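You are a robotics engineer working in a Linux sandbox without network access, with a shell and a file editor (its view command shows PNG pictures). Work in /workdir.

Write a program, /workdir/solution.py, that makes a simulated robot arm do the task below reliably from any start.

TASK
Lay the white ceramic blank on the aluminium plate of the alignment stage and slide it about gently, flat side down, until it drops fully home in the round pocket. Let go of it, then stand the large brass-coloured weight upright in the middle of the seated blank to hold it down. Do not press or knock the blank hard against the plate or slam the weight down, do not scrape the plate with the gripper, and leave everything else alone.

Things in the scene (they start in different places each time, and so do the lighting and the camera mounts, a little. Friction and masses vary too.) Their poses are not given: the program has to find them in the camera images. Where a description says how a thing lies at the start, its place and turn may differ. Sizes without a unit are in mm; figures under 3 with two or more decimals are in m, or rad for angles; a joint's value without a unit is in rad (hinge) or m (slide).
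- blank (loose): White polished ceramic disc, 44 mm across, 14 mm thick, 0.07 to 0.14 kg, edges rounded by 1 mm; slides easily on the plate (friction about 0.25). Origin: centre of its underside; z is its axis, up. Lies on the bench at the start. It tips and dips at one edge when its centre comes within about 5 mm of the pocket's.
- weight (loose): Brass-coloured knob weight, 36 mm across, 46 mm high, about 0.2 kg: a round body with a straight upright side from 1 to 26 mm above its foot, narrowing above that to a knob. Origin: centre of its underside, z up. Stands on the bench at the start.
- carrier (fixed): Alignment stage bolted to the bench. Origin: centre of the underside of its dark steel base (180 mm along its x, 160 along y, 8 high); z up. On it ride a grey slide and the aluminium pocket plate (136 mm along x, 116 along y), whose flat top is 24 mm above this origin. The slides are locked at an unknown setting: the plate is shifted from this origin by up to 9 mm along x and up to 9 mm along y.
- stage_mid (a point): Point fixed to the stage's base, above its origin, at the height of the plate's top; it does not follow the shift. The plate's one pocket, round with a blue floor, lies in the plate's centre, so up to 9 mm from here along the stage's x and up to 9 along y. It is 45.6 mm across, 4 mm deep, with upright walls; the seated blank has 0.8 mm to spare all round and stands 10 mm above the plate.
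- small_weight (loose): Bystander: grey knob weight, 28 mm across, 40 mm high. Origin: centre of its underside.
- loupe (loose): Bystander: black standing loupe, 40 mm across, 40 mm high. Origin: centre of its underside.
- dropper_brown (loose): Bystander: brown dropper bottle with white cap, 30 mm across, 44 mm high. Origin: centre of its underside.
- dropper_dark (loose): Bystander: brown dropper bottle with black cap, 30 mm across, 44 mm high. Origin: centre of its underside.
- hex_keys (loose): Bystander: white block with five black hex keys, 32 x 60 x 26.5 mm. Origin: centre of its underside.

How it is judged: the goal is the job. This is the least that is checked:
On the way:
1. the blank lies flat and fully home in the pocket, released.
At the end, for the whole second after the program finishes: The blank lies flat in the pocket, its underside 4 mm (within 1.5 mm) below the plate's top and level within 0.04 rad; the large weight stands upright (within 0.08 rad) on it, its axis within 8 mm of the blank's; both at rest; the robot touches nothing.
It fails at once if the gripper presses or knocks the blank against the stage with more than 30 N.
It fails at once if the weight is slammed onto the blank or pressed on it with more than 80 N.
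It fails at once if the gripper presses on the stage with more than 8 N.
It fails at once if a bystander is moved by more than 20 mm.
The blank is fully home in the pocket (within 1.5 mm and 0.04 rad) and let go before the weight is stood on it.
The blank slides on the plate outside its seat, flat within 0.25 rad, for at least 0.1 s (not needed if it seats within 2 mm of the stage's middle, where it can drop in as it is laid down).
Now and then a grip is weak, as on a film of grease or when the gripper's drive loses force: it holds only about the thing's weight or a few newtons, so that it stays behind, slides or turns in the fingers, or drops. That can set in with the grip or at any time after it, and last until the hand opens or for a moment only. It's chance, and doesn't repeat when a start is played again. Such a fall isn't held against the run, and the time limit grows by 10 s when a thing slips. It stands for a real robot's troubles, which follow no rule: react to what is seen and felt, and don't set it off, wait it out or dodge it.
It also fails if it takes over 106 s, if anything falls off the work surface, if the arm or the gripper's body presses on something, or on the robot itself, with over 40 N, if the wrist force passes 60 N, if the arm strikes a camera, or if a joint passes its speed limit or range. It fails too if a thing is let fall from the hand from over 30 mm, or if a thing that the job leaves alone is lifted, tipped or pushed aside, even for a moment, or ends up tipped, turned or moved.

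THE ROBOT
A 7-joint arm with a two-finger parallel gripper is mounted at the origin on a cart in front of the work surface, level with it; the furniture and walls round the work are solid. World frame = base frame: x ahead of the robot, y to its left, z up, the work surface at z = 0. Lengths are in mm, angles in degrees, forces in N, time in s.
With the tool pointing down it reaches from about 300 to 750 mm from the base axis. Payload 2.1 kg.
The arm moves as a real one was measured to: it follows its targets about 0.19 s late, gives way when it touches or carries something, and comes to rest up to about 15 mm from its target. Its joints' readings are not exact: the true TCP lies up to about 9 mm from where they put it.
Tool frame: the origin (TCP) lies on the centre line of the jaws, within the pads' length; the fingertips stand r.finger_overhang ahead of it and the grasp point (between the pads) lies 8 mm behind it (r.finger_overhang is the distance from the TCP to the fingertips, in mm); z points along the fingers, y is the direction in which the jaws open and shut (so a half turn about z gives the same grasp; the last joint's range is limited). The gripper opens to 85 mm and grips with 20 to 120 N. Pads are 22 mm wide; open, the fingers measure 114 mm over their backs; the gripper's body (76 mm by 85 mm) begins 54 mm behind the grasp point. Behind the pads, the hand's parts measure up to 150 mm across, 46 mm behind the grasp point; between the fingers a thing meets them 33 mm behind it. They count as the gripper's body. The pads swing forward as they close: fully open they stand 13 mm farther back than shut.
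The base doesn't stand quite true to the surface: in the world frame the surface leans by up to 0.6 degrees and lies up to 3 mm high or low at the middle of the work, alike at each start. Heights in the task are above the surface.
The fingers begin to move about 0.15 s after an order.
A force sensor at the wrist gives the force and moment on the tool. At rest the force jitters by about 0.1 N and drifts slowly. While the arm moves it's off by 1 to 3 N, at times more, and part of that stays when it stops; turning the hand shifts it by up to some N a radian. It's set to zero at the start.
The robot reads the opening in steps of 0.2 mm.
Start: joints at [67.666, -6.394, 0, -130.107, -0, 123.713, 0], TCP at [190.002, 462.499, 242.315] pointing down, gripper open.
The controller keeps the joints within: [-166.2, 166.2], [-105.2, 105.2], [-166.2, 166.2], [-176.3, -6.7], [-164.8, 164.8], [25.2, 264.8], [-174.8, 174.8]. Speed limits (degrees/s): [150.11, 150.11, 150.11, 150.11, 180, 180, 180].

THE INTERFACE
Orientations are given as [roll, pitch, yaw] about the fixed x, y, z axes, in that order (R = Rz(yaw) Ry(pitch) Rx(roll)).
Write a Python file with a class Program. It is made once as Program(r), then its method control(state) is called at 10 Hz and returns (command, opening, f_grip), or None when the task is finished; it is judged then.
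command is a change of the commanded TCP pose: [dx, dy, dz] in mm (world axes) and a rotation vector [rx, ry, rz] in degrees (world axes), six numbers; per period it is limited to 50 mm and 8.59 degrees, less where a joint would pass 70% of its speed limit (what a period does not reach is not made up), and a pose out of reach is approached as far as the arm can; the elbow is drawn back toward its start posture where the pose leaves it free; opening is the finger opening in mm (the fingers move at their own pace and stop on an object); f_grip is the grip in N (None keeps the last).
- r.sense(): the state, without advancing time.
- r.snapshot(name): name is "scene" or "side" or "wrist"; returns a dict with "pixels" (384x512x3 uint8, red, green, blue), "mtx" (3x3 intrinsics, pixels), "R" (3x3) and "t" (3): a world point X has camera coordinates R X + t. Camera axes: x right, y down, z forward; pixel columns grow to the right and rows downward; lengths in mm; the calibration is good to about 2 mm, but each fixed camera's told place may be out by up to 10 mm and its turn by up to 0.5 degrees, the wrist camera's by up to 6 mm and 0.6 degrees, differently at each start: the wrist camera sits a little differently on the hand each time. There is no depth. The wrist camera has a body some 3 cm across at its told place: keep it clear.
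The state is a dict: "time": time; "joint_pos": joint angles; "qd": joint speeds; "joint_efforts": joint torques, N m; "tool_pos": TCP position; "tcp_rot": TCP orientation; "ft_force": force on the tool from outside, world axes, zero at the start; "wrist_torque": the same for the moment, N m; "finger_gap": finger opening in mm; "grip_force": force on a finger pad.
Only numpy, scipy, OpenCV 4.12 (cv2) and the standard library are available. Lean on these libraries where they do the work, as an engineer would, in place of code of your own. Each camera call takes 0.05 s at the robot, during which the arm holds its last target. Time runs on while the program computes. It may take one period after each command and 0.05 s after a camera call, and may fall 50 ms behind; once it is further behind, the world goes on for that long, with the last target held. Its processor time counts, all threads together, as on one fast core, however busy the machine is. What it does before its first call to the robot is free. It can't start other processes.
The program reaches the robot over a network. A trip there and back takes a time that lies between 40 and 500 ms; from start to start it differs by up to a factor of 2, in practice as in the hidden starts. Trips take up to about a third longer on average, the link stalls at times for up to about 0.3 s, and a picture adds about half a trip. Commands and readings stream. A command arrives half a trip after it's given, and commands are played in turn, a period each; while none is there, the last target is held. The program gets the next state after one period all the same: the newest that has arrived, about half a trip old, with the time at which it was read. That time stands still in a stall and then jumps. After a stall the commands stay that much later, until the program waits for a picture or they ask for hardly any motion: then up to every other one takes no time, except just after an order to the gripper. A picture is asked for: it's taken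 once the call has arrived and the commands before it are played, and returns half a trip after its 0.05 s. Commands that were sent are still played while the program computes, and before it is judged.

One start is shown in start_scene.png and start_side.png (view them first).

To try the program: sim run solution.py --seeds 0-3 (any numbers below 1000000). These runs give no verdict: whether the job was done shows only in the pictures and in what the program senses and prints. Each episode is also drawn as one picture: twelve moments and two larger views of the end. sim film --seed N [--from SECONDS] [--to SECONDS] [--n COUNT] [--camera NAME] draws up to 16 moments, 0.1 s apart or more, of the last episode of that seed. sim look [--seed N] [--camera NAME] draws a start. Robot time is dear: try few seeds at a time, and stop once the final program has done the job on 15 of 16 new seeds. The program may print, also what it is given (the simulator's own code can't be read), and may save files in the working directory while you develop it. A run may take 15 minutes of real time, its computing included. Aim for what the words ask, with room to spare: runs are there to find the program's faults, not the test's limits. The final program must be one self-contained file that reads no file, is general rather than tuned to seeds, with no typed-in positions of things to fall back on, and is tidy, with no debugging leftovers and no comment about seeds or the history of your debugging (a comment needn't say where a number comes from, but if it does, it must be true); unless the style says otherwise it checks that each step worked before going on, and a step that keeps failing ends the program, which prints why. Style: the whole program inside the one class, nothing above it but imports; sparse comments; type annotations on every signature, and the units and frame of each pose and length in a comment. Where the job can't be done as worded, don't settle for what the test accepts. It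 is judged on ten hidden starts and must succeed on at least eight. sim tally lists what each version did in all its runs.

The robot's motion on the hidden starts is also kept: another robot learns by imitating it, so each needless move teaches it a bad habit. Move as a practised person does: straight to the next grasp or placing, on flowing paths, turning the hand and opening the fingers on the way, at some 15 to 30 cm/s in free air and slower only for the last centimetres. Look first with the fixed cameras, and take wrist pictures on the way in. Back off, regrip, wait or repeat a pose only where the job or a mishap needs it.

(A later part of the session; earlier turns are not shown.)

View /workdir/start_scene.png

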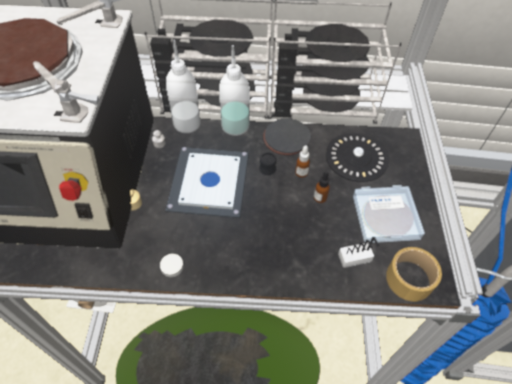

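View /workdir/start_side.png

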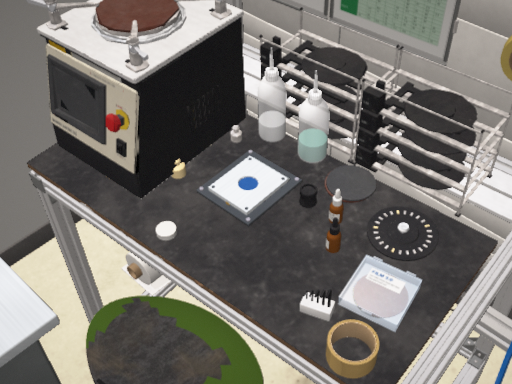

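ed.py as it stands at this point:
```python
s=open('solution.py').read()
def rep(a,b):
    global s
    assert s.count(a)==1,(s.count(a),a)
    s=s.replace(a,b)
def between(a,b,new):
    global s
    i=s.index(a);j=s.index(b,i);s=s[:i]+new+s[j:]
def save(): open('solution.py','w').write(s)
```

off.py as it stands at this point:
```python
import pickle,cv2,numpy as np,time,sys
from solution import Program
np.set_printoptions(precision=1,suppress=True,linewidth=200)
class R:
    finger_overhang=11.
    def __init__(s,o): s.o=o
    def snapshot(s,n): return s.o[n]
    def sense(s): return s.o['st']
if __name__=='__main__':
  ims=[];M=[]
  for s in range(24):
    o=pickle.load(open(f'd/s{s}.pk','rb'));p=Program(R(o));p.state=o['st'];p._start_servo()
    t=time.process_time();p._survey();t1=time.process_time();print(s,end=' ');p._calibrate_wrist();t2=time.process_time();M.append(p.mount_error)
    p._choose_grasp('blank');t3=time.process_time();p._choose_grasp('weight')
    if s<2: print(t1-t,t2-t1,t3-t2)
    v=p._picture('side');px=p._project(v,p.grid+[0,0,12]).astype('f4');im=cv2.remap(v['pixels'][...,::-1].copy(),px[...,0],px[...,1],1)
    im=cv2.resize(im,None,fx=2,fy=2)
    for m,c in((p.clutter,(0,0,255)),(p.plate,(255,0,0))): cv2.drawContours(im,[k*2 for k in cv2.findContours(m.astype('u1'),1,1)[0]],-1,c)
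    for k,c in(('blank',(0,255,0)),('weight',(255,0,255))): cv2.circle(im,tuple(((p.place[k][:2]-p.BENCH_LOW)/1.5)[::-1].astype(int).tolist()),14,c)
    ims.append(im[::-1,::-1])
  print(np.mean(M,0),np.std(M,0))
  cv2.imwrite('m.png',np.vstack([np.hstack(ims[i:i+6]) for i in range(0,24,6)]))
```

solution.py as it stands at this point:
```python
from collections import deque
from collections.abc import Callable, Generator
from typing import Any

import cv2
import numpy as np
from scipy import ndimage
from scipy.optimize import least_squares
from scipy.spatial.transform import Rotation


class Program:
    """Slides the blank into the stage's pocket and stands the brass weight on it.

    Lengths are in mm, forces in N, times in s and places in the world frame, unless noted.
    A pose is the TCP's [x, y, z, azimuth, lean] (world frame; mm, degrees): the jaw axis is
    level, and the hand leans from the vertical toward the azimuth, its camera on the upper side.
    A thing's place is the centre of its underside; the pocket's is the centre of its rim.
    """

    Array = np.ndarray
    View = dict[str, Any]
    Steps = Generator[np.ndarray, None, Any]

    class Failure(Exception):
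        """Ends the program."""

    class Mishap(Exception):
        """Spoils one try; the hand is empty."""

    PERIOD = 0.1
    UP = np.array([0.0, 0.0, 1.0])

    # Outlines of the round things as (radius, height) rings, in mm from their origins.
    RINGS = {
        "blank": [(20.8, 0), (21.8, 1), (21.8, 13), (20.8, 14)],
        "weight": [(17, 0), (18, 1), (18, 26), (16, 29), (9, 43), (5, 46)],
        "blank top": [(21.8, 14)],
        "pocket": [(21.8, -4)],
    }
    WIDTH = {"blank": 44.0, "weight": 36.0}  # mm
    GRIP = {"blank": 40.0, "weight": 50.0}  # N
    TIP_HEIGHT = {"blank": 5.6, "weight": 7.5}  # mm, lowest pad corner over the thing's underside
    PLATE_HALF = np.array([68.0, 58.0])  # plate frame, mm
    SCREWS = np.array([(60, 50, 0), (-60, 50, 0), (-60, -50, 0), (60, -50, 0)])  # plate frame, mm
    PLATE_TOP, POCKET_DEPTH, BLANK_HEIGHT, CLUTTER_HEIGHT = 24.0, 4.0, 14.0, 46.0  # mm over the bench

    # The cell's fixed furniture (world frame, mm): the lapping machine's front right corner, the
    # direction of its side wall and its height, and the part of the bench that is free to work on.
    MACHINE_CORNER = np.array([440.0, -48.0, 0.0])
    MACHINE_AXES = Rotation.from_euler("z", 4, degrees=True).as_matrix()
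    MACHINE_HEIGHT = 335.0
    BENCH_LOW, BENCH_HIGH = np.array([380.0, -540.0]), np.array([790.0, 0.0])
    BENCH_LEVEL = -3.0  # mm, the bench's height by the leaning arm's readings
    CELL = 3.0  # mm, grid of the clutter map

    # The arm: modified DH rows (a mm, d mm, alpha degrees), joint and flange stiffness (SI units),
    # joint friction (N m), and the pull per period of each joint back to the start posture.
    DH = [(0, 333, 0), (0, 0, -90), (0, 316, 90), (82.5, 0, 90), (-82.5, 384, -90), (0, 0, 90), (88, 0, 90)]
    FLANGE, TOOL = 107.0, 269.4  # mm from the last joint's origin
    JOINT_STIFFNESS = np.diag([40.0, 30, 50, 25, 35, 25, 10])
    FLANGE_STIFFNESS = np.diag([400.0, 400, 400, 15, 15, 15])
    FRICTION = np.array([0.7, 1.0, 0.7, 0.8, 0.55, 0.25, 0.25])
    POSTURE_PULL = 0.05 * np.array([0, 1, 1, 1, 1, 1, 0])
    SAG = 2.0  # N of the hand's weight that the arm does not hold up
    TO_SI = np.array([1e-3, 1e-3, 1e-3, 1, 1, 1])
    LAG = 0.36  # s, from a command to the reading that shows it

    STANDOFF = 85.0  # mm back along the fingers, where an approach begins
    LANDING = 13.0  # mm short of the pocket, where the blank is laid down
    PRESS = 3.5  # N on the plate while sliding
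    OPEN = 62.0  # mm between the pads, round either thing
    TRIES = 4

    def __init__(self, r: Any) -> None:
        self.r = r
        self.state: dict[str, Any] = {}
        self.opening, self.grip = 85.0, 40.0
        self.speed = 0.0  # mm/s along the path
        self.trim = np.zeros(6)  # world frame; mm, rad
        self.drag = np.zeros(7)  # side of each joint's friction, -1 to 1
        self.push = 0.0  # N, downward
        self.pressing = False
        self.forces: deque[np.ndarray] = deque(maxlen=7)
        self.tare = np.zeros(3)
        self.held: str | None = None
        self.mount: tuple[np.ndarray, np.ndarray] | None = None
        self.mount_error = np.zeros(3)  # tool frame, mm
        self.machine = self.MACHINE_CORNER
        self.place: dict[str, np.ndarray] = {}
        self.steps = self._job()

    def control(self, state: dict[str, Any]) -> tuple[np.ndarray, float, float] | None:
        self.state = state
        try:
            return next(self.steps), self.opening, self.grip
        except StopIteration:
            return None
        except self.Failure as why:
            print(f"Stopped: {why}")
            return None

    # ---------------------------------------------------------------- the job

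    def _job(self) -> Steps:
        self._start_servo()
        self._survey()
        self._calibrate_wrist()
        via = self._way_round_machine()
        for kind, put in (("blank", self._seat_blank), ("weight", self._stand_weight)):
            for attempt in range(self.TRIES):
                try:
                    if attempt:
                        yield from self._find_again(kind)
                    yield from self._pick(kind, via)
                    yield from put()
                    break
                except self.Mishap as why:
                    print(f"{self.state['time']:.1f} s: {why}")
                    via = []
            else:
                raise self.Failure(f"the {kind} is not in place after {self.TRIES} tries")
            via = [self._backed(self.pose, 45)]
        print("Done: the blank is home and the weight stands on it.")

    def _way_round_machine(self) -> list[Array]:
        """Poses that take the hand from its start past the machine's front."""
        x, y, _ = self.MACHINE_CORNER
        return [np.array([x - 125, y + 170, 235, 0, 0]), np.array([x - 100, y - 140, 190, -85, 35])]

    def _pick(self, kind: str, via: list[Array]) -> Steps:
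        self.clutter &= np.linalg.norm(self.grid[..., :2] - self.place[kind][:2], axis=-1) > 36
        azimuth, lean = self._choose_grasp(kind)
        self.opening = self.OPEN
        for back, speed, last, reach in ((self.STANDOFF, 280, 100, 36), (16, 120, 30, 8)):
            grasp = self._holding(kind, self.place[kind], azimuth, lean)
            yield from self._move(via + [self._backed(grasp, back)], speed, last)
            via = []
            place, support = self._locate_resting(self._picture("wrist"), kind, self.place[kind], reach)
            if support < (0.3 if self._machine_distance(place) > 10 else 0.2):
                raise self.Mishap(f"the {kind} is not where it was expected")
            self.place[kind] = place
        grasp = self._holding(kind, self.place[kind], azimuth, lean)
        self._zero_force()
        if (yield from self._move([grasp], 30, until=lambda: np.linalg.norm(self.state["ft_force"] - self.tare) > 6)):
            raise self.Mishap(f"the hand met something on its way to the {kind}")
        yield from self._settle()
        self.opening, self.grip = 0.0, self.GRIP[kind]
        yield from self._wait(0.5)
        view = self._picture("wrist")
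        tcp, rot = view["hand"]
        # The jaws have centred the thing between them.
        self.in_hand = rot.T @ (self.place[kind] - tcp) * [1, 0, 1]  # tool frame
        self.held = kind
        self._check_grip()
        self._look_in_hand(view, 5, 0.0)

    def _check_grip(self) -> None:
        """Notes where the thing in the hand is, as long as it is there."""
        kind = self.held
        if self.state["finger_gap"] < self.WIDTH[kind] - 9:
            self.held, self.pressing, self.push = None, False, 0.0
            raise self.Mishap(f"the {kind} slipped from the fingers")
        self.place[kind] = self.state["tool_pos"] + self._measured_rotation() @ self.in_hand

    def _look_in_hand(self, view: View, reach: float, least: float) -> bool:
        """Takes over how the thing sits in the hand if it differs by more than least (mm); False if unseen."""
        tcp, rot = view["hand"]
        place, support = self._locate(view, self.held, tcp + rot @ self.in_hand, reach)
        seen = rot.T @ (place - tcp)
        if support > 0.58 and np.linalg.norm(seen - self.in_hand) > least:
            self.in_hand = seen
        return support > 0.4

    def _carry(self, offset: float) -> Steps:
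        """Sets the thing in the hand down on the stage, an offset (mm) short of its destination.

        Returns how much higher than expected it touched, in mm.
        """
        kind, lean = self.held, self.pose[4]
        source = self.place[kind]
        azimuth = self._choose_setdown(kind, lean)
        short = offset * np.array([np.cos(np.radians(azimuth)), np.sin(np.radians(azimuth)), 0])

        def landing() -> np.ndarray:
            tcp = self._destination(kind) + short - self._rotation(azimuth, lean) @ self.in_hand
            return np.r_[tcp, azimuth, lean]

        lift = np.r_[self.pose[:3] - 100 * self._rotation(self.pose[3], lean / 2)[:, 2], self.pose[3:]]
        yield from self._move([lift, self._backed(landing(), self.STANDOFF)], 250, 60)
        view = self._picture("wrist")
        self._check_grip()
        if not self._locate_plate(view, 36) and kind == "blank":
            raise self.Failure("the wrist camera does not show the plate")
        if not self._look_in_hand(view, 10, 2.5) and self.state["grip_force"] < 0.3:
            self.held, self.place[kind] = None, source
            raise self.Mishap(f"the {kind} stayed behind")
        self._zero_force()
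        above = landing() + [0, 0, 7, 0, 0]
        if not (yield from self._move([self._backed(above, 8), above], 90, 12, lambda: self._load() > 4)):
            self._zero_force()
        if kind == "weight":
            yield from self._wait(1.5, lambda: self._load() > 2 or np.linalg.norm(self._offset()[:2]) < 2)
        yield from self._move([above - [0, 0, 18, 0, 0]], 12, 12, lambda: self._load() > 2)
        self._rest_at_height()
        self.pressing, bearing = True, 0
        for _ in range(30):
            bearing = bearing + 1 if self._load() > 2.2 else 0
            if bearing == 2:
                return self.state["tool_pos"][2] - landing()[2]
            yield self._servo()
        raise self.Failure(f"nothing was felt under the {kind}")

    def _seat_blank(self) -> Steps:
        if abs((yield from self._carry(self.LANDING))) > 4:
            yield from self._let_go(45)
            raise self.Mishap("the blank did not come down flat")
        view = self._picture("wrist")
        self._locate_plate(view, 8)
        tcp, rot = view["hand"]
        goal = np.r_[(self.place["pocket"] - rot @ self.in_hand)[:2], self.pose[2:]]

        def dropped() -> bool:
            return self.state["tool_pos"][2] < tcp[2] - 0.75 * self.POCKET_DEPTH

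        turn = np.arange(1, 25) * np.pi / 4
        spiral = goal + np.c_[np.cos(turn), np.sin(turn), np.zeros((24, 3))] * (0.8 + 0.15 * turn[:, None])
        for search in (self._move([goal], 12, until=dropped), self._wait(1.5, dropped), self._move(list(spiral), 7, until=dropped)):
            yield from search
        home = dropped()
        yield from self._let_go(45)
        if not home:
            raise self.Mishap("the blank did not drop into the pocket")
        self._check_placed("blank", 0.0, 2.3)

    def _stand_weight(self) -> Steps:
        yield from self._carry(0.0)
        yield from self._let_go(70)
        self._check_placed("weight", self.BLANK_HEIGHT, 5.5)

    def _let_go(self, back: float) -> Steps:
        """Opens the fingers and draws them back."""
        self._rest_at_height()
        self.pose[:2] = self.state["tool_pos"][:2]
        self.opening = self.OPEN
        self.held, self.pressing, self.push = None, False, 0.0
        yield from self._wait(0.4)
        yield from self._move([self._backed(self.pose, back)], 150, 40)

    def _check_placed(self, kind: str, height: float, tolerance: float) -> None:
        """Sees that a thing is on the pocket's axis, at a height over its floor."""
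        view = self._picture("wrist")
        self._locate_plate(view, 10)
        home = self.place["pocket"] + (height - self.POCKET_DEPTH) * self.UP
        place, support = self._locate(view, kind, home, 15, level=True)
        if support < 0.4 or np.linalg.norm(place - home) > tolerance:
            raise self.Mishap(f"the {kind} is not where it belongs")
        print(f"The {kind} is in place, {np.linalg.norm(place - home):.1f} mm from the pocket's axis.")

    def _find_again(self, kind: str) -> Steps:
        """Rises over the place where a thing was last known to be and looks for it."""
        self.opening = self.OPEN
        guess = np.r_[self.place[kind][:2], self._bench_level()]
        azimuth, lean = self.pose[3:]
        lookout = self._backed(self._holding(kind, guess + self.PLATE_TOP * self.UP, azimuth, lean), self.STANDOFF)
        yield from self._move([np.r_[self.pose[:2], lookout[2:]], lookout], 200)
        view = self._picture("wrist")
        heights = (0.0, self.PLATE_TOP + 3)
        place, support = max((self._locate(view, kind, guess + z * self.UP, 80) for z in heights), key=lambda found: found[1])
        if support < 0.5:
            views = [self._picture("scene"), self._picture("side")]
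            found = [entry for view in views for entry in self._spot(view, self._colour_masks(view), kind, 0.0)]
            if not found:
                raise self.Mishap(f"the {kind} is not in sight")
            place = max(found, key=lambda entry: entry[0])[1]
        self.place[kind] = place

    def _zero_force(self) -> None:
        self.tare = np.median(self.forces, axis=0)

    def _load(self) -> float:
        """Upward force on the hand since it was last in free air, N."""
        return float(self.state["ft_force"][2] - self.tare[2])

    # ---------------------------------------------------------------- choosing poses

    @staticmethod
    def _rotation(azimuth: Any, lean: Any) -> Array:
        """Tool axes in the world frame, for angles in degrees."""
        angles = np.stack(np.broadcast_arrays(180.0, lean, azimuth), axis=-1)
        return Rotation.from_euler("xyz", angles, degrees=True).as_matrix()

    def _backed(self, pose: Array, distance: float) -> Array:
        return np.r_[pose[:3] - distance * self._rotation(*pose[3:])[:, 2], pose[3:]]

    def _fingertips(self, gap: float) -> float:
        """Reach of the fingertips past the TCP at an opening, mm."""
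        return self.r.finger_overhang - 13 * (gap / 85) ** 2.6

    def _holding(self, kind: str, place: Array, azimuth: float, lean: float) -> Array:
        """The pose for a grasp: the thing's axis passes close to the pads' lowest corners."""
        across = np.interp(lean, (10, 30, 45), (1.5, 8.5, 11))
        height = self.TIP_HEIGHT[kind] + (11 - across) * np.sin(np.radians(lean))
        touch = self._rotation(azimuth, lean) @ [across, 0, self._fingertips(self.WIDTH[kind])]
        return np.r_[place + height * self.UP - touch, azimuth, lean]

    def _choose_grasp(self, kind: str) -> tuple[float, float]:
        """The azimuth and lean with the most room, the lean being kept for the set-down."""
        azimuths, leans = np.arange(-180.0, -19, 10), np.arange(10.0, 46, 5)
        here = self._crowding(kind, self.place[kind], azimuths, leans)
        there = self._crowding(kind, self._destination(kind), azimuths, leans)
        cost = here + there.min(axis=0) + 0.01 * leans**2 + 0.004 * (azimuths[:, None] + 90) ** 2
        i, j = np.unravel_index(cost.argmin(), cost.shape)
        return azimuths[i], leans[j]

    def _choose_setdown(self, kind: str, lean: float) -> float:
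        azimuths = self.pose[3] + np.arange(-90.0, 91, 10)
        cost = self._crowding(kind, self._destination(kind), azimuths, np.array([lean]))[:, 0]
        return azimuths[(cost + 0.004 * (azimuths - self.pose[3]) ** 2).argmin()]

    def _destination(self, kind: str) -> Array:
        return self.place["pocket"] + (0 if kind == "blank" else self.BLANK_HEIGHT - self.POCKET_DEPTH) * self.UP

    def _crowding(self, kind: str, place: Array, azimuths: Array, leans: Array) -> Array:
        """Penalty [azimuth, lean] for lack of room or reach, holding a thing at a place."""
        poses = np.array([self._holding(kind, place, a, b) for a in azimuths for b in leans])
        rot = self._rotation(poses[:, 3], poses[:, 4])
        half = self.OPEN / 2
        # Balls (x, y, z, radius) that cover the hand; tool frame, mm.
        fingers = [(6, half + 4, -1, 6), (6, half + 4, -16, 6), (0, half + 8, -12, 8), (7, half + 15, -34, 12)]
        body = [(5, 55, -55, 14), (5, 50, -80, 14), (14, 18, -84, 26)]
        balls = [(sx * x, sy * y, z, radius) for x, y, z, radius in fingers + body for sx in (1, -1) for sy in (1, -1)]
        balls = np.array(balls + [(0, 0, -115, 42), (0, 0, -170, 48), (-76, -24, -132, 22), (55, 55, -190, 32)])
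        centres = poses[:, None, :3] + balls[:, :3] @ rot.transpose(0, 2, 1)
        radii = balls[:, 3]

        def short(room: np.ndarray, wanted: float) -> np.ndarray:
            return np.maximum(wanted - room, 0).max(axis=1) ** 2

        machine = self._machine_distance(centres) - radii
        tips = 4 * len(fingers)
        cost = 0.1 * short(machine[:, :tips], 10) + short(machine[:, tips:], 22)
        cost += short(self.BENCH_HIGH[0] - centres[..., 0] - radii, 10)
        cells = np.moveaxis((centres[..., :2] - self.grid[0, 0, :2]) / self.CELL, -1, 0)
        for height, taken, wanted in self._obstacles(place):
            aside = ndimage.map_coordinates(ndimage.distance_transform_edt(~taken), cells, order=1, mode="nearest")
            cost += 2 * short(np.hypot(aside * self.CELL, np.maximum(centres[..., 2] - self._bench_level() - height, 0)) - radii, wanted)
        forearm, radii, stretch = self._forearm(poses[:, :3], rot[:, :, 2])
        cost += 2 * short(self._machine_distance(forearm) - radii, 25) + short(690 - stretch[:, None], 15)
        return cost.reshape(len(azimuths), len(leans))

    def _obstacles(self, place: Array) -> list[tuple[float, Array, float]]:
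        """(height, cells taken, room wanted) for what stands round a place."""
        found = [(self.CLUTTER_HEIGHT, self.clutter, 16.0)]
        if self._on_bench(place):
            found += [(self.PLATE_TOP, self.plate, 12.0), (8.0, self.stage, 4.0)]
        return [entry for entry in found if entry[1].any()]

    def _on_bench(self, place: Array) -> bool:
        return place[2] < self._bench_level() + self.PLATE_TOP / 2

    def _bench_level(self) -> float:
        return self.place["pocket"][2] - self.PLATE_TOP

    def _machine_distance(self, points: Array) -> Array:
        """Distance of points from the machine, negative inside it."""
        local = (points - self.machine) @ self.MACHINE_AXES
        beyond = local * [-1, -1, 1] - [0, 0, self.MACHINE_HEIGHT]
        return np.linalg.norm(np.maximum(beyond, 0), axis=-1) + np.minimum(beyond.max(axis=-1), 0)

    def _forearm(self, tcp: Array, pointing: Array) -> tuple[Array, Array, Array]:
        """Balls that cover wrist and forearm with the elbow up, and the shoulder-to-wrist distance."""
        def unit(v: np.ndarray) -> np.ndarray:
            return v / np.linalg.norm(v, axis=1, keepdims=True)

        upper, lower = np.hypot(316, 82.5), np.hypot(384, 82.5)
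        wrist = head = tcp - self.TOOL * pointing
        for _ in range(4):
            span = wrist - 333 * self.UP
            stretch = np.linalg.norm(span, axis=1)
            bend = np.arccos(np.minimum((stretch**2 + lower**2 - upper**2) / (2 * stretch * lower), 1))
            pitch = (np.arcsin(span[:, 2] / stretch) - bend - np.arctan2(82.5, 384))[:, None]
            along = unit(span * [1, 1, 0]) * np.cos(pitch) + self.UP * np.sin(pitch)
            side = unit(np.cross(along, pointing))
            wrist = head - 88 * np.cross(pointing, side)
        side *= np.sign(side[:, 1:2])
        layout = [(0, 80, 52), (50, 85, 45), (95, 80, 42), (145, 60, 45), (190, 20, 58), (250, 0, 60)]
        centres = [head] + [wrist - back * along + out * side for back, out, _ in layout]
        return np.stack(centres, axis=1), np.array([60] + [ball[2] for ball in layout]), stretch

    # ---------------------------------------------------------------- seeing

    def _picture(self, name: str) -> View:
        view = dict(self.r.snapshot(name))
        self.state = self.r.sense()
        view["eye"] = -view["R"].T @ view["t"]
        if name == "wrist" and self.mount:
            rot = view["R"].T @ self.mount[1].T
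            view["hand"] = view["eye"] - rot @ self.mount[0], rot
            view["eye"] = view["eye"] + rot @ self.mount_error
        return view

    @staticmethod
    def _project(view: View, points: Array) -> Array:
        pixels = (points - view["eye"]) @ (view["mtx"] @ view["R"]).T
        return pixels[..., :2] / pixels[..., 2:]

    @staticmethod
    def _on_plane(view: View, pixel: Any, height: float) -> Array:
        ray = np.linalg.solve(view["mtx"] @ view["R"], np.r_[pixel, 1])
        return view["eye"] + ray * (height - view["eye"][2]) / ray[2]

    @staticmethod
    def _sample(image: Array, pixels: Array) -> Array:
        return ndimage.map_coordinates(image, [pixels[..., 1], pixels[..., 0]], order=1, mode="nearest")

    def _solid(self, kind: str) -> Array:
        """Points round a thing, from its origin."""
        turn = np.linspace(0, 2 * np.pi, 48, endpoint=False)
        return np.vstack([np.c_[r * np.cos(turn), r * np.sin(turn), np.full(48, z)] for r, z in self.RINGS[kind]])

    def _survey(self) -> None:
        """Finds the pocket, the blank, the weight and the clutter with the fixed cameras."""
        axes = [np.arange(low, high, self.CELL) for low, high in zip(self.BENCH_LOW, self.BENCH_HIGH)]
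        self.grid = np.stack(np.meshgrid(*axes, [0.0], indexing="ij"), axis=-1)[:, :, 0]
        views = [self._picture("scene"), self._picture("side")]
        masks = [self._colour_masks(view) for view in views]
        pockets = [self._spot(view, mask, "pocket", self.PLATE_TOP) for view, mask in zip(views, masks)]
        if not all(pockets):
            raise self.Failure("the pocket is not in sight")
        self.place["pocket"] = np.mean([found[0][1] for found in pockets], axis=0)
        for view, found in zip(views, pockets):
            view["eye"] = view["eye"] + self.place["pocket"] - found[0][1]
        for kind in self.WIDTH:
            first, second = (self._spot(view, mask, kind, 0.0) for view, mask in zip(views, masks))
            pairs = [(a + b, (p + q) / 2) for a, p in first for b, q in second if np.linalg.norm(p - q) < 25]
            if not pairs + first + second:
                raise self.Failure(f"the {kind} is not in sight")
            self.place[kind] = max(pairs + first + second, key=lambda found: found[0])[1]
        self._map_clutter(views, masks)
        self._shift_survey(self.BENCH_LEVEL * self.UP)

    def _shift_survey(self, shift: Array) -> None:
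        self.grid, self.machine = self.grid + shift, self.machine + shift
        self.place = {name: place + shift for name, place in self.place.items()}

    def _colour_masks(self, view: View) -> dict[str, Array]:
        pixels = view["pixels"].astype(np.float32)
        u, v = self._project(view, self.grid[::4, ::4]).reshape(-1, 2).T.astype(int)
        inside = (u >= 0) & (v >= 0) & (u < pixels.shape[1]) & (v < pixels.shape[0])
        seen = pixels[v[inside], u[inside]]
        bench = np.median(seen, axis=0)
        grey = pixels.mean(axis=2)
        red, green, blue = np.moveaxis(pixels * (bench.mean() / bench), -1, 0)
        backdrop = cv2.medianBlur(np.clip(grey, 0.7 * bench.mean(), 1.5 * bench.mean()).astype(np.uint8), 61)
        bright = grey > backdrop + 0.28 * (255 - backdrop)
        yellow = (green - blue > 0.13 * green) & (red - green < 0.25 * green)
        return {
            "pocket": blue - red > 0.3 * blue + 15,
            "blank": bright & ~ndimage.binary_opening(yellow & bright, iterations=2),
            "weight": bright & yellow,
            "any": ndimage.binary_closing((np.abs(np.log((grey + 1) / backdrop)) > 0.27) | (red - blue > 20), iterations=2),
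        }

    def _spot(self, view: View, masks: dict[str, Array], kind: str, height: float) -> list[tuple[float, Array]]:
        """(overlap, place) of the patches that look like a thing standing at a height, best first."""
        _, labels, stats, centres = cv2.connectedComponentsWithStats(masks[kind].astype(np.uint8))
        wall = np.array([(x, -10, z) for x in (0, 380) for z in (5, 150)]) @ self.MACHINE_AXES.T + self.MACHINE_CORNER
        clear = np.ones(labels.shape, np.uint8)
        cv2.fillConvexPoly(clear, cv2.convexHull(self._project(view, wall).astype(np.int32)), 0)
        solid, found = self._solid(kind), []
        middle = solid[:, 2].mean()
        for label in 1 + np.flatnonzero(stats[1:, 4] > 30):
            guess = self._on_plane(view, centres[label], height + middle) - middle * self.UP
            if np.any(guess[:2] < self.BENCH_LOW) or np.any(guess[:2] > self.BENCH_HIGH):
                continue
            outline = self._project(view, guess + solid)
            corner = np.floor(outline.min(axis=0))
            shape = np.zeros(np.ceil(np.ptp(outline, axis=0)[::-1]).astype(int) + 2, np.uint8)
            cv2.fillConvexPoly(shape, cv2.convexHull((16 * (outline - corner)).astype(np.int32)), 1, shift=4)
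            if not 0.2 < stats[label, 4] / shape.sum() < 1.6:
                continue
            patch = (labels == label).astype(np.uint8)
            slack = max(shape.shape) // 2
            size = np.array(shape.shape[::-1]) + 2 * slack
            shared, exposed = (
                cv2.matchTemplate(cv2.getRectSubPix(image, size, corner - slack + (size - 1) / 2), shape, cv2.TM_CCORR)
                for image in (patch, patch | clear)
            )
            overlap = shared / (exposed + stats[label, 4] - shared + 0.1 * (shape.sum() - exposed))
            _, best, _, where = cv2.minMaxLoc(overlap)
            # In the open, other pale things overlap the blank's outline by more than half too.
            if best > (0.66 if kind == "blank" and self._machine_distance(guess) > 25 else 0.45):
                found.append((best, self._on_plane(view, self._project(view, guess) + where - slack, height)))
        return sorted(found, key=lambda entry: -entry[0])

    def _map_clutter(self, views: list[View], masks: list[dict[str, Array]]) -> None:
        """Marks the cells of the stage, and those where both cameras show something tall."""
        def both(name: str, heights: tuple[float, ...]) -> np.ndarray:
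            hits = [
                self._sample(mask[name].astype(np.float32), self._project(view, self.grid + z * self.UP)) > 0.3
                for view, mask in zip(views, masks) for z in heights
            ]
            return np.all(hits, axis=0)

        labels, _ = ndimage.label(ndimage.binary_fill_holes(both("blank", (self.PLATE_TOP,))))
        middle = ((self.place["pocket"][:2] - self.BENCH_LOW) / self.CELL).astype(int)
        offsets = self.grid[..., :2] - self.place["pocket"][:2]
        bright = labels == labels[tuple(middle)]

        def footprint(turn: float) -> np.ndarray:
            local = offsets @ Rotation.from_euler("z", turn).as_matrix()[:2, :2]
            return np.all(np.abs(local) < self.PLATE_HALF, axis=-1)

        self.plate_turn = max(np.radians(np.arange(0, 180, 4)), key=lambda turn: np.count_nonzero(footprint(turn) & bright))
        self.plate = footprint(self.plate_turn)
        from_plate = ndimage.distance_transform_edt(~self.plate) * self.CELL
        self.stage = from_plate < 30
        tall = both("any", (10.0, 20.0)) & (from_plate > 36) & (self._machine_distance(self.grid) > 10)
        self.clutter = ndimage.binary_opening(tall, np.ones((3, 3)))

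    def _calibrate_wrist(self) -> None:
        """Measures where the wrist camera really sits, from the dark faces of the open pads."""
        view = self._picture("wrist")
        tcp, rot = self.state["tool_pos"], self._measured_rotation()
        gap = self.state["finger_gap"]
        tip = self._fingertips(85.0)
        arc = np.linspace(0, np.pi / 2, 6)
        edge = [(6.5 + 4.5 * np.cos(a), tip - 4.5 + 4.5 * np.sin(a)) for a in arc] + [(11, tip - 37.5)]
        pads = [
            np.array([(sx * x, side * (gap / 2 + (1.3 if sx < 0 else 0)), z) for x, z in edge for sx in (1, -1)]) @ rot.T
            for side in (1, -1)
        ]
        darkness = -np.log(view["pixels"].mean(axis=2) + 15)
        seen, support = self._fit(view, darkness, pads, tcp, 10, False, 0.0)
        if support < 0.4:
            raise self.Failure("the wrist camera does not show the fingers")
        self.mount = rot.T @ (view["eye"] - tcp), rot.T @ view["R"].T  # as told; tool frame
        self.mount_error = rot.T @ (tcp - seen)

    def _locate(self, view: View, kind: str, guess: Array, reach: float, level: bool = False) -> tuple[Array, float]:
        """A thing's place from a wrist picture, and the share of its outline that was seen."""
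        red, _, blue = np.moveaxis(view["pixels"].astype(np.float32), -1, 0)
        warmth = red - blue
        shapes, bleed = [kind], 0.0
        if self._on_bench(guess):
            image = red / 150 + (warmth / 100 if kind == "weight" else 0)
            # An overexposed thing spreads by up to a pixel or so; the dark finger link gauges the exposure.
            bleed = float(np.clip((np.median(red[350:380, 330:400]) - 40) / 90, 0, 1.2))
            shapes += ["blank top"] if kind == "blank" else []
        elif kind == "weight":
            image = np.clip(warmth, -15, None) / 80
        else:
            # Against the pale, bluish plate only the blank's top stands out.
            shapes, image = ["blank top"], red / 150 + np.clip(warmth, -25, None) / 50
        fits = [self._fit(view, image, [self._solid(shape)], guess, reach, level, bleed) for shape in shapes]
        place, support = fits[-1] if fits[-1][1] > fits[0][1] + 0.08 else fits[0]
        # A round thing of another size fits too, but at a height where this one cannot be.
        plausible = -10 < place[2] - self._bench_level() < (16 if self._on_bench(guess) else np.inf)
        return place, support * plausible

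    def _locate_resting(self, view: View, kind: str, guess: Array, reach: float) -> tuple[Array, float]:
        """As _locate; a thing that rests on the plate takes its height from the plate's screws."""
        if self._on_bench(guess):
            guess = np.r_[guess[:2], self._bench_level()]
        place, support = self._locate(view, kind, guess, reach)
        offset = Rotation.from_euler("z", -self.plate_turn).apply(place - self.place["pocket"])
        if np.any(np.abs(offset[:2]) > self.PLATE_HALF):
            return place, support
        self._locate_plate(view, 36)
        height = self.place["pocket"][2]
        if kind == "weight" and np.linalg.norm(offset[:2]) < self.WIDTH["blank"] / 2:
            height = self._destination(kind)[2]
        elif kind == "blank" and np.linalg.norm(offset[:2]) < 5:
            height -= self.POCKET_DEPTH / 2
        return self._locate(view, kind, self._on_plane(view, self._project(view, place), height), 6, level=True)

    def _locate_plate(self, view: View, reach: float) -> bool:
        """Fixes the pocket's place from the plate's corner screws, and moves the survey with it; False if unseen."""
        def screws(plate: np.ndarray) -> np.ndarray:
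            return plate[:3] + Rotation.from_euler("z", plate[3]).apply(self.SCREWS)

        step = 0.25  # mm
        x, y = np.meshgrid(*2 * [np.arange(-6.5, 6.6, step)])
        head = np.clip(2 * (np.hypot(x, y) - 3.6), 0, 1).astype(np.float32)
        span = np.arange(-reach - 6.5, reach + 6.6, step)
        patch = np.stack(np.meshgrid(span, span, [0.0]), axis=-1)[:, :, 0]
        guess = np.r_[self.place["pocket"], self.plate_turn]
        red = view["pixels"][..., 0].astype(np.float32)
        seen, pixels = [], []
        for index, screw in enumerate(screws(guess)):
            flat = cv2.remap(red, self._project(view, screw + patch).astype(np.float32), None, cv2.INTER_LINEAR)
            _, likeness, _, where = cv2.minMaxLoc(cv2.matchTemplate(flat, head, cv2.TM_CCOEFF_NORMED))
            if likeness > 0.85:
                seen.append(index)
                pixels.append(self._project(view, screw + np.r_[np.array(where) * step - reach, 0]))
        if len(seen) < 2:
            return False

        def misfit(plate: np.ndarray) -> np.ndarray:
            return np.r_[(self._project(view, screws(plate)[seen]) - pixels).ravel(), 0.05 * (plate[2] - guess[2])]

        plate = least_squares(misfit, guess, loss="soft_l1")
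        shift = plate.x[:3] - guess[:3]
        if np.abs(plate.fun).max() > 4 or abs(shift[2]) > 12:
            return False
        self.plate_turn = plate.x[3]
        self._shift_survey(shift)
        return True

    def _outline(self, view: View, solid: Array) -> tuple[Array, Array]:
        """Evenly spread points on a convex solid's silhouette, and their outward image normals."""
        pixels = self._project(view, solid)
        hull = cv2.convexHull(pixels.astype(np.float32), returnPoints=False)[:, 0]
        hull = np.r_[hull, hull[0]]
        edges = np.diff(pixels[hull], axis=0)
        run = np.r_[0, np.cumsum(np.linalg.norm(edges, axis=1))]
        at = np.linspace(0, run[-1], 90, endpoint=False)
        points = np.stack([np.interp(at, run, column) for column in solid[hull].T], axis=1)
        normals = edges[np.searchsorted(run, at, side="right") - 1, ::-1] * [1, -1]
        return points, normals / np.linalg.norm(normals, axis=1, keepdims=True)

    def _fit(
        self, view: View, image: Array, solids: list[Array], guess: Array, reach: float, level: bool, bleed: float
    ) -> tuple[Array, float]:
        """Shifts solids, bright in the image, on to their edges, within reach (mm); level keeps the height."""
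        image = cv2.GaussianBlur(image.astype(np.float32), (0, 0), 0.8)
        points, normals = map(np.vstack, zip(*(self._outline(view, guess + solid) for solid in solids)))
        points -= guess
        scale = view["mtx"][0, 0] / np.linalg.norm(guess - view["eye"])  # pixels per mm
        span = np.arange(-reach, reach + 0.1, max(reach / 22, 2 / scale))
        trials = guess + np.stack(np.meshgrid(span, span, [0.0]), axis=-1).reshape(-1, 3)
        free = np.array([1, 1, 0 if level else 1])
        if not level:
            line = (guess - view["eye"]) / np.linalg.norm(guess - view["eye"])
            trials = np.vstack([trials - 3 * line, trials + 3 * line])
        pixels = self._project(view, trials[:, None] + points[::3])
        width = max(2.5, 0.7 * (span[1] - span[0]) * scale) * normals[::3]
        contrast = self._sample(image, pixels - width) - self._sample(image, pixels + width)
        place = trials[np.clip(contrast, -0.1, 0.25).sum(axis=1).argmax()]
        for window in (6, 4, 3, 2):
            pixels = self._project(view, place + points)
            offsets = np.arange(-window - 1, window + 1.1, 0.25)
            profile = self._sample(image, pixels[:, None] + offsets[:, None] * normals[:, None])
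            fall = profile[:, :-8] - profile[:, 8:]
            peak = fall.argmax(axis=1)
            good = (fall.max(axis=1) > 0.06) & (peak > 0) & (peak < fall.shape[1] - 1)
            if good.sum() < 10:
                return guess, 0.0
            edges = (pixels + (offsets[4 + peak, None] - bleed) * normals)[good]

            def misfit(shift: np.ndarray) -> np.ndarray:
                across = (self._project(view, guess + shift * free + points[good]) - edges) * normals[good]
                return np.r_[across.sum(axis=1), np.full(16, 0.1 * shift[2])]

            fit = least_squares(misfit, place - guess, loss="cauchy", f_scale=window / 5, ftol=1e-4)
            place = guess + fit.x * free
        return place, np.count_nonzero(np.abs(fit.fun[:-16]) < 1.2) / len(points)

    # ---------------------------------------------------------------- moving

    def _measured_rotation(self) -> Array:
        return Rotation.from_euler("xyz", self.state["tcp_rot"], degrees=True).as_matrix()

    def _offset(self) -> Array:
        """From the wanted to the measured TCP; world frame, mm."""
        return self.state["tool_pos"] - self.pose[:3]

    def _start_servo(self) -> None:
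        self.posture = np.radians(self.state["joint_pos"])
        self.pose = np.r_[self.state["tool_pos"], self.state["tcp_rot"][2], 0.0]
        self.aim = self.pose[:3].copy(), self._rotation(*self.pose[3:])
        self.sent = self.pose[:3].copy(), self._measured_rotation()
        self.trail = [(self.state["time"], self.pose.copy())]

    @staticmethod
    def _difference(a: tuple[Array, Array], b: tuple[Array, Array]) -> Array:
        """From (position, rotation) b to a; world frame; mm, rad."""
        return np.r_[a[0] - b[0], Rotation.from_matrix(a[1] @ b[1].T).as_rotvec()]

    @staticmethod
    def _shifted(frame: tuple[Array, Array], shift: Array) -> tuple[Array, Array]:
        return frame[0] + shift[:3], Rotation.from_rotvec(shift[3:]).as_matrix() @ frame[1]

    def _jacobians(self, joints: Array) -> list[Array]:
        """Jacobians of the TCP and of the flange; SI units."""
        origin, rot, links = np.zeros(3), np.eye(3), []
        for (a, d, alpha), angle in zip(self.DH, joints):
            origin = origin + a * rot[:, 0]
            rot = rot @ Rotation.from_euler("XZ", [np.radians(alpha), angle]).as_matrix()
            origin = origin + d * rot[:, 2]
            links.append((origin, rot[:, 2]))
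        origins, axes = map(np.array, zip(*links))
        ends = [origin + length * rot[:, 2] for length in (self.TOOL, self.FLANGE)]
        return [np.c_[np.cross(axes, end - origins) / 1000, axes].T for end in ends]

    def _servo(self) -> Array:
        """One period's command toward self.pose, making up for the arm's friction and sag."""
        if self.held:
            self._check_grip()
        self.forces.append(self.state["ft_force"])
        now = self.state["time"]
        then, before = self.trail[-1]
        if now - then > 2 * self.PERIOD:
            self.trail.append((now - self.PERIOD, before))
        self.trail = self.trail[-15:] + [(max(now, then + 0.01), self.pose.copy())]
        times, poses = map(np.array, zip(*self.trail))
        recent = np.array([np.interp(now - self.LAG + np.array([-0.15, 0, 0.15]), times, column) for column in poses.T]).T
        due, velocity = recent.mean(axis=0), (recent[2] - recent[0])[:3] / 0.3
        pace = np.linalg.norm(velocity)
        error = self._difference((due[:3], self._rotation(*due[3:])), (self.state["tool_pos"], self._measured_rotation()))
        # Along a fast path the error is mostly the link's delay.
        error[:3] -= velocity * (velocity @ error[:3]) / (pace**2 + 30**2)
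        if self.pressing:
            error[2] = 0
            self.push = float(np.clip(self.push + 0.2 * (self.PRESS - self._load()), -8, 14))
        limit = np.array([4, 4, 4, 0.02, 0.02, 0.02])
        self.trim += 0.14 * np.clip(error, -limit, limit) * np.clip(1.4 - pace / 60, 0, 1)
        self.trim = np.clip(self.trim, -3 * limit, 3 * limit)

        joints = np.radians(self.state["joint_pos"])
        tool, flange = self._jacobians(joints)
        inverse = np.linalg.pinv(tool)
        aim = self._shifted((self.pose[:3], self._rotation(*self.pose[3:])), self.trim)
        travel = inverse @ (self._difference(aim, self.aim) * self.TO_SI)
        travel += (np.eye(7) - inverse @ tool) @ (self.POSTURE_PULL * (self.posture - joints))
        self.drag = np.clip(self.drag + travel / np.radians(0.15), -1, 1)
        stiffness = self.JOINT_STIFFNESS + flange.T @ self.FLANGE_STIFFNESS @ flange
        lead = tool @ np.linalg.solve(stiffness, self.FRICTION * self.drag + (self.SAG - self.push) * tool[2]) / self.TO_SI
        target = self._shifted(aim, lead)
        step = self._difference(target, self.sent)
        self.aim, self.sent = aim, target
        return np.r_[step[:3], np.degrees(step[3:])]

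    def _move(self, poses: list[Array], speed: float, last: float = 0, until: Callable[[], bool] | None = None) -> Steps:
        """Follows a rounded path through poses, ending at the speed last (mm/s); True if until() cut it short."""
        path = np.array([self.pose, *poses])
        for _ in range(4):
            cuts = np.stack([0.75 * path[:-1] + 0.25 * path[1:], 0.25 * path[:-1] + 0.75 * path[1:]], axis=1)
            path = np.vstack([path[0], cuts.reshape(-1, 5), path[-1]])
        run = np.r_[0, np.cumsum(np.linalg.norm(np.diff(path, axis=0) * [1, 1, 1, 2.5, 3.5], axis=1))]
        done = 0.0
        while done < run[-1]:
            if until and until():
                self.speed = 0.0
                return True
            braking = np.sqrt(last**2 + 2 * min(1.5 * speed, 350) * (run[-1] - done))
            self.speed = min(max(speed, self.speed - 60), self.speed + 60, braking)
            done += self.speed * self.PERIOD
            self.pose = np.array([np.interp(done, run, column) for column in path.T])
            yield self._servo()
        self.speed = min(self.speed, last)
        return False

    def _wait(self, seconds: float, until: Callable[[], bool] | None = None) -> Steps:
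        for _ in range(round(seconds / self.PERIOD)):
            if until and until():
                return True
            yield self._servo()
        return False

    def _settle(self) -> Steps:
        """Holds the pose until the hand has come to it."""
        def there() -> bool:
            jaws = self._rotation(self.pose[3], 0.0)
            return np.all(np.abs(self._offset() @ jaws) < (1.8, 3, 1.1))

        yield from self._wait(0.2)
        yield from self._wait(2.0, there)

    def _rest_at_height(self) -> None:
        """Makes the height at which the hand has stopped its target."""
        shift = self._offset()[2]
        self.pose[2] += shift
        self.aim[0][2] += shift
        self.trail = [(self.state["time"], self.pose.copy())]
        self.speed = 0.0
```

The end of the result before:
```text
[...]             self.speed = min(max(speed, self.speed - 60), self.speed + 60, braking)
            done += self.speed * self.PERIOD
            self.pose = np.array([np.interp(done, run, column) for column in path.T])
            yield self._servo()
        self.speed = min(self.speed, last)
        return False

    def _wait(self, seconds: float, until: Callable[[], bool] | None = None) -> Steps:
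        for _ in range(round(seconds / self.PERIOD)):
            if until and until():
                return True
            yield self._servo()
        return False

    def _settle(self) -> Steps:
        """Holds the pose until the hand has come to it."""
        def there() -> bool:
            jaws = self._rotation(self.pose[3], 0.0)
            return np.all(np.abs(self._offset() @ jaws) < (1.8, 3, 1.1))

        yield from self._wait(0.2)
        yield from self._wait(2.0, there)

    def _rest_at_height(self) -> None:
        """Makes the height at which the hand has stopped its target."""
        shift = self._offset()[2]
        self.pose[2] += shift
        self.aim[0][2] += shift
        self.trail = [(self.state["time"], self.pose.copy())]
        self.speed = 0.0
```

```bash
cd /workdir; python3 - <<'E'
from ed import *
rep('''        for search in (self._move([goal], 12, until=dropped), self._wait(1.5, dropped), self._move(list(spiral), 7, until=dropped)):
            yield from search
''','''        yield from self._move([goal], 12, until=dropped)
        yield from self._wait(1.5, until=dropped)
        yield from self._move(list(spiral), 7, until=dropped)
''')
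rep('''        heights = (0.0, self.PLATE_TOP + 3)
        place, support = max((self._locate(view, kind, guess + z * self.UP, 80) for z in heights), key=lambda found: found[1])
''','''        fits = [self._locate(view, kind, guess + z * self.UP, 80) for z in (0.0, self.PLATE_TOP + 3)]
        place, support = max(fits, key=lambda fit: fit[1])
''')
rep('''            cost += 2 * short(np.hypot(aside * self.CELL, np.maximum(centres[..., 2] - self._bench_level() - height, 0)) - radii, wanted)
''','''            over = np.maximum(centres[..., 2] - self._bench_level() - height, 0)
            cost += 2 * short(np.hypot(aside * self.CELL, over) - radii, wanted)
''')
rep('''        return {
            "pocket"''','''        unlike_bench = (np.abs(np.log((grey + 1) / backdrop)) > 0.27) | (red - blue > 20)
        return {
            "pocket"''')
rep('''binary_closing((np.abs(np.log((grey + 1) / backdrop)) > 0.27) | (red - blue > 20), it''','binary_closing(unlike_bench, it')
rep('''        self.plate_turn = max(np.radians(np.arange(0, 180, 4)), key''','''        turns = np.radians(np.arange(0, 180, 4))
        self.plate_turn = max(turns, key''')
between("        pads = [\n","        darkness",'''        # Each face in the tool frame (mm); on the camera's side the rubber's edge is dark as well.
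        face = np.array([(sx * x, gap / 2 + (1.3 if sx < 0 else 0), z) for x, z in edge for sx in (1, -1)])
        pads = [(face * [1, side, 1]) @ rot.T for side in (1, -1)]
''')
rep('''        recent = np.array([np.interp(now - self.LAG + np.array([-0.15, 0, 0.15]), times, column) for column in poses.T]).T
''','''        moments = now - self.LAG + np.array([-0.15, 0, 0.15])
        recent = np.array([np.interp(moments, times, column) for column in poses.T]).T
''')
rep('''        error = self._difference((due[:3], self._rotation(*due[3:])), (self.state["tool_pos"], self._measured_rotation()))
''','''        measured = self.state["tool_pos"], self._measured_rotation()
        error = self._difference((due[:3], self._rotation(*due[3:])), measured)
''')
rep('''        lead = tool @ np.linalg.solve(stiffness, self.FRICTION * self.drag + (self.SAG - self.push) * tool[2]) / self.TO_SI
        target = self._shifted(aim, lead)
''','''        torque = self.FRICTION * self.drag + (self.SAG - self.push) * tool[2]
        target = self._shifted(aim, tool @ np.linalg.solve(stiffness, torque) / self.TO_SI)
''')
rep('''    def _move(self, poses: list[Array], speed: float, last: float = 0, until: Callable[[], bool] | None = None) -> Steps:
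        """Follows a rounded path through poses, ending at the speed last (mm/s); True if until() cut it short."""''','''    def _move(
        self, poses: list[Array], speed: float, last: float = 0, until: Callable[[], bool] | None = None
    ) -> None | Steps:
        """Follows a rounded path through poses at speed, ending at last (both mm/s); stops early on until()."""'''.replace("None | Steps","Steps"))
rep("stops early on until().","True if until() stopped it.")
rep('''                return True
            yield self._servo()
        return False

    def _settle''','''                return
            yield self._servo()

    def _settle''')
rep("from it","from it") if 0 else None
rep('''  # mm over the bench
''','''  # mm
''')
rep("    PERIOD = 0.1\n","    PERIOD = 0.1  # s\n")
rep("self.opening, self.grip = 85.0, 40.0\n","self.opening, self.grip = 85.0, 40.0  # mm, N\n")
rep("deque(maxlen=7)\n        self.tare = np.zeros(3)\n","deque(maxlen=7)  # world frame, N\n        self.tare = np.zeros(3)  # world frame, N\n")
rep("        self.held: str | None = None\n","        self.held: str | None = None\n        self.in_hand = np.zeros(3)  # the held thing's place; tool frame, mm\n")
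rep("* [1, 0, 1]  # tool frame","* [1, 0, 1]")
rep("self.machine = self.MACHINE_CORNER\n","self.machine = self.MACHINE_CORNER  # world frame, mm\n")
rep("np.ndarray] = {}\n        self.steps","np.ndarray] = {}  # world frame, mm\n        self.steps")
rep('''    def _pick(self, kind: str, via: list[Array]) -> Steps:
''','''    def _pick(self, kind: str, via: list[Array]) -> Steps:
        """Comes in along the fingers, correcting by two wrist pictures, and grips the thing."""
''')
rep('''    def _seat_blank(self) -> Steps:
''','''    def _seat_blank(self) -> Steps:
        """Lays the blank beside the pocket and slides it there, then round about, until it drops."""
''')
rep('"""Opens the fingers and draws them back."""','"""Opens the fingers and draws them back (mm)."""')
rep("on the pocket's axis, at a height over its floor.","on the pocket's axis, within a tolerance, at a height over its floor (mm).")
rep('''    def _backed(self, pose: Array, distance: float) -> Array:
''','''    def _backed(self, pose: Array, distance: float) -> Array:
        """A pose drawn back along the fingers by a distance (mm)."""
''')
rep('''    def _picture(self, name: str) -> View:
''','''    def _picture(self, name: str) -> View:
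        """A snapshot, with the camera's place ("eye") and the TCP's frame ("hand"); world frame, mm."""
''')
rep("        layout = [(0, 80, 52)","        # (back along the forearm, out to its bulging side, radius), mm from the wrist.\n        layout = [(0, 80, 52)")
rep('''    def _shift_survey(self, shift: Array) -> None:
''','''    def _shift_survey(self, shift: Array) -> None:
        """Moves all that the fixed cameras found by a shift (world frame, mm)."""
''')
save()
E
awk 'length>120{print FNR}' solution.py; python3 off.py | tail -1; md5sum solution.py; sim run solution.py --seeds 100-107 | grep -v "printed:"
```

```text
2 3 4 5 6 7 8 9 10 11 12 13 14 15 16 17 18 19 20 21 22 23 [-1.2 -0.1  1.5] [2.4 2.1 2.6]
24d8f11a36732b69622760368f2998cd  solution.py
seed 100: ran (26.87 s, 0.17 s of it while the program computed)
  peaks (forces smoothed over 0.04 s; joint_speed as a share of its limit): {'wrist_N': 4.81, 'joint_speed': 0.56}
    The blank is in place, 0.8 mm from the pocket's axis.
    The weight is in place, 2.6 mm from the pocket's axis.
    Done: the blank is home and the weight stands on it.
seed 101: ran (29.77 s, 0.14 s of it while the program computed)
  peaks (forces smoothed over 0.04 s; joint_speed as a share of its limit): {'wrist_N': 5.88, 'joint_speed': 0.48}
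    The blank is in place, 1.0 mm from the pocket's axis.
    The weight is in place, 1.8 mm from the pocket's axis.
    Done: the blank is home and the weight stands on it.
seed 102: ran (28.96 s, 0.25 s of it while the program computed)
  peaks (forces smoothed over 0.04 s; joint_speed as a share of its limit): {'wrist_N': 4.64, 'joint_speed': 0.31}
    The blank is in place, 1.4 mm from the pocket's axis.
    The weight is in place, 1.6 mm from the pocket's axis.
    Done: the blank is home and the weight stands on it.
seed 103: ran (27.87 s, 0.13 s of it while the program computed)
  peaks (forces smoothed over 0.04 s; joint_speed as a share of its limit): {'wrist_N': 4.88, 'joint_speed': 0.38}
    The blank is in place, 1.5 mm from the pocket's axis.
    The weight is in place, 0.9 mm from the pocket's axis.
    Done: the blank is home and the weight stands on it.
seed 104: ran (26.57 s, 0.12 s of it while the program computed)
  peaks (forces smoothed over 0.04 s; joint_speed as a share of its limit): {'wrist_N': 6.26, 'joint_speed': 0.47}
    The blank is in place, 1.6 mm from the pocket's axis.
    The weight is in place, 1.4 mm from the pocket's axis.
    Done: the blank is home and the weight stands on it.
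seed 105: ran (28.18 s, 0.19 s of it while the program computed)
  peaks (forces smoothed over 0.04 s; joint_speed as a share of its limit): {'wrist_N': 4.63, 'joint_speed': 0.33}
    The blank is in place, 0.9 mm from the pocket's axis.
    The weight is in place, 3.5 mm from the pocket's axis.
    Done: the blank is home and the weight stands on it.
seed 106: ran (27.88 s, 0.24 s of it while the program computed)
  peaks (forces smoothed over 0.04 s; joint_speed as a share of its limit): {'wrist_N': 6.62, 'joint_speed': 0.5}
    The blank is in place, 0.5 mm from the pocket's axis.
    The weight is in place, 1.8 mm from the pocket's axis.
    Done: the blank is home and the weight stands on it.
seed 107: ran (1.93 s)
  peaks (forces smoothed over 0.04 s; joint_speed as a share of its limit): {'wrist_N': 0.03, 'joint_speed': 0.0}
    Stopped: the blank is not in sight
seed 100 drawn, picture: /workdir/pics/film_55_100.png
seed 101 drawn, picture: /workdir/pics/film_55_101.png
seed 102 drawn, picture: /workdir/pics/film_55_102.png
seed 103 drawn, picture: /workdir/pics/film_55_103.png
seed 104 drawn, picture: /workdir/pics/film_55_104.png
seed 105 drawn, picture: /workdir/pics/film_55_105.png
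seed 106 drawn, picture: /workdir/pics/film_55_106.png
8 run
```

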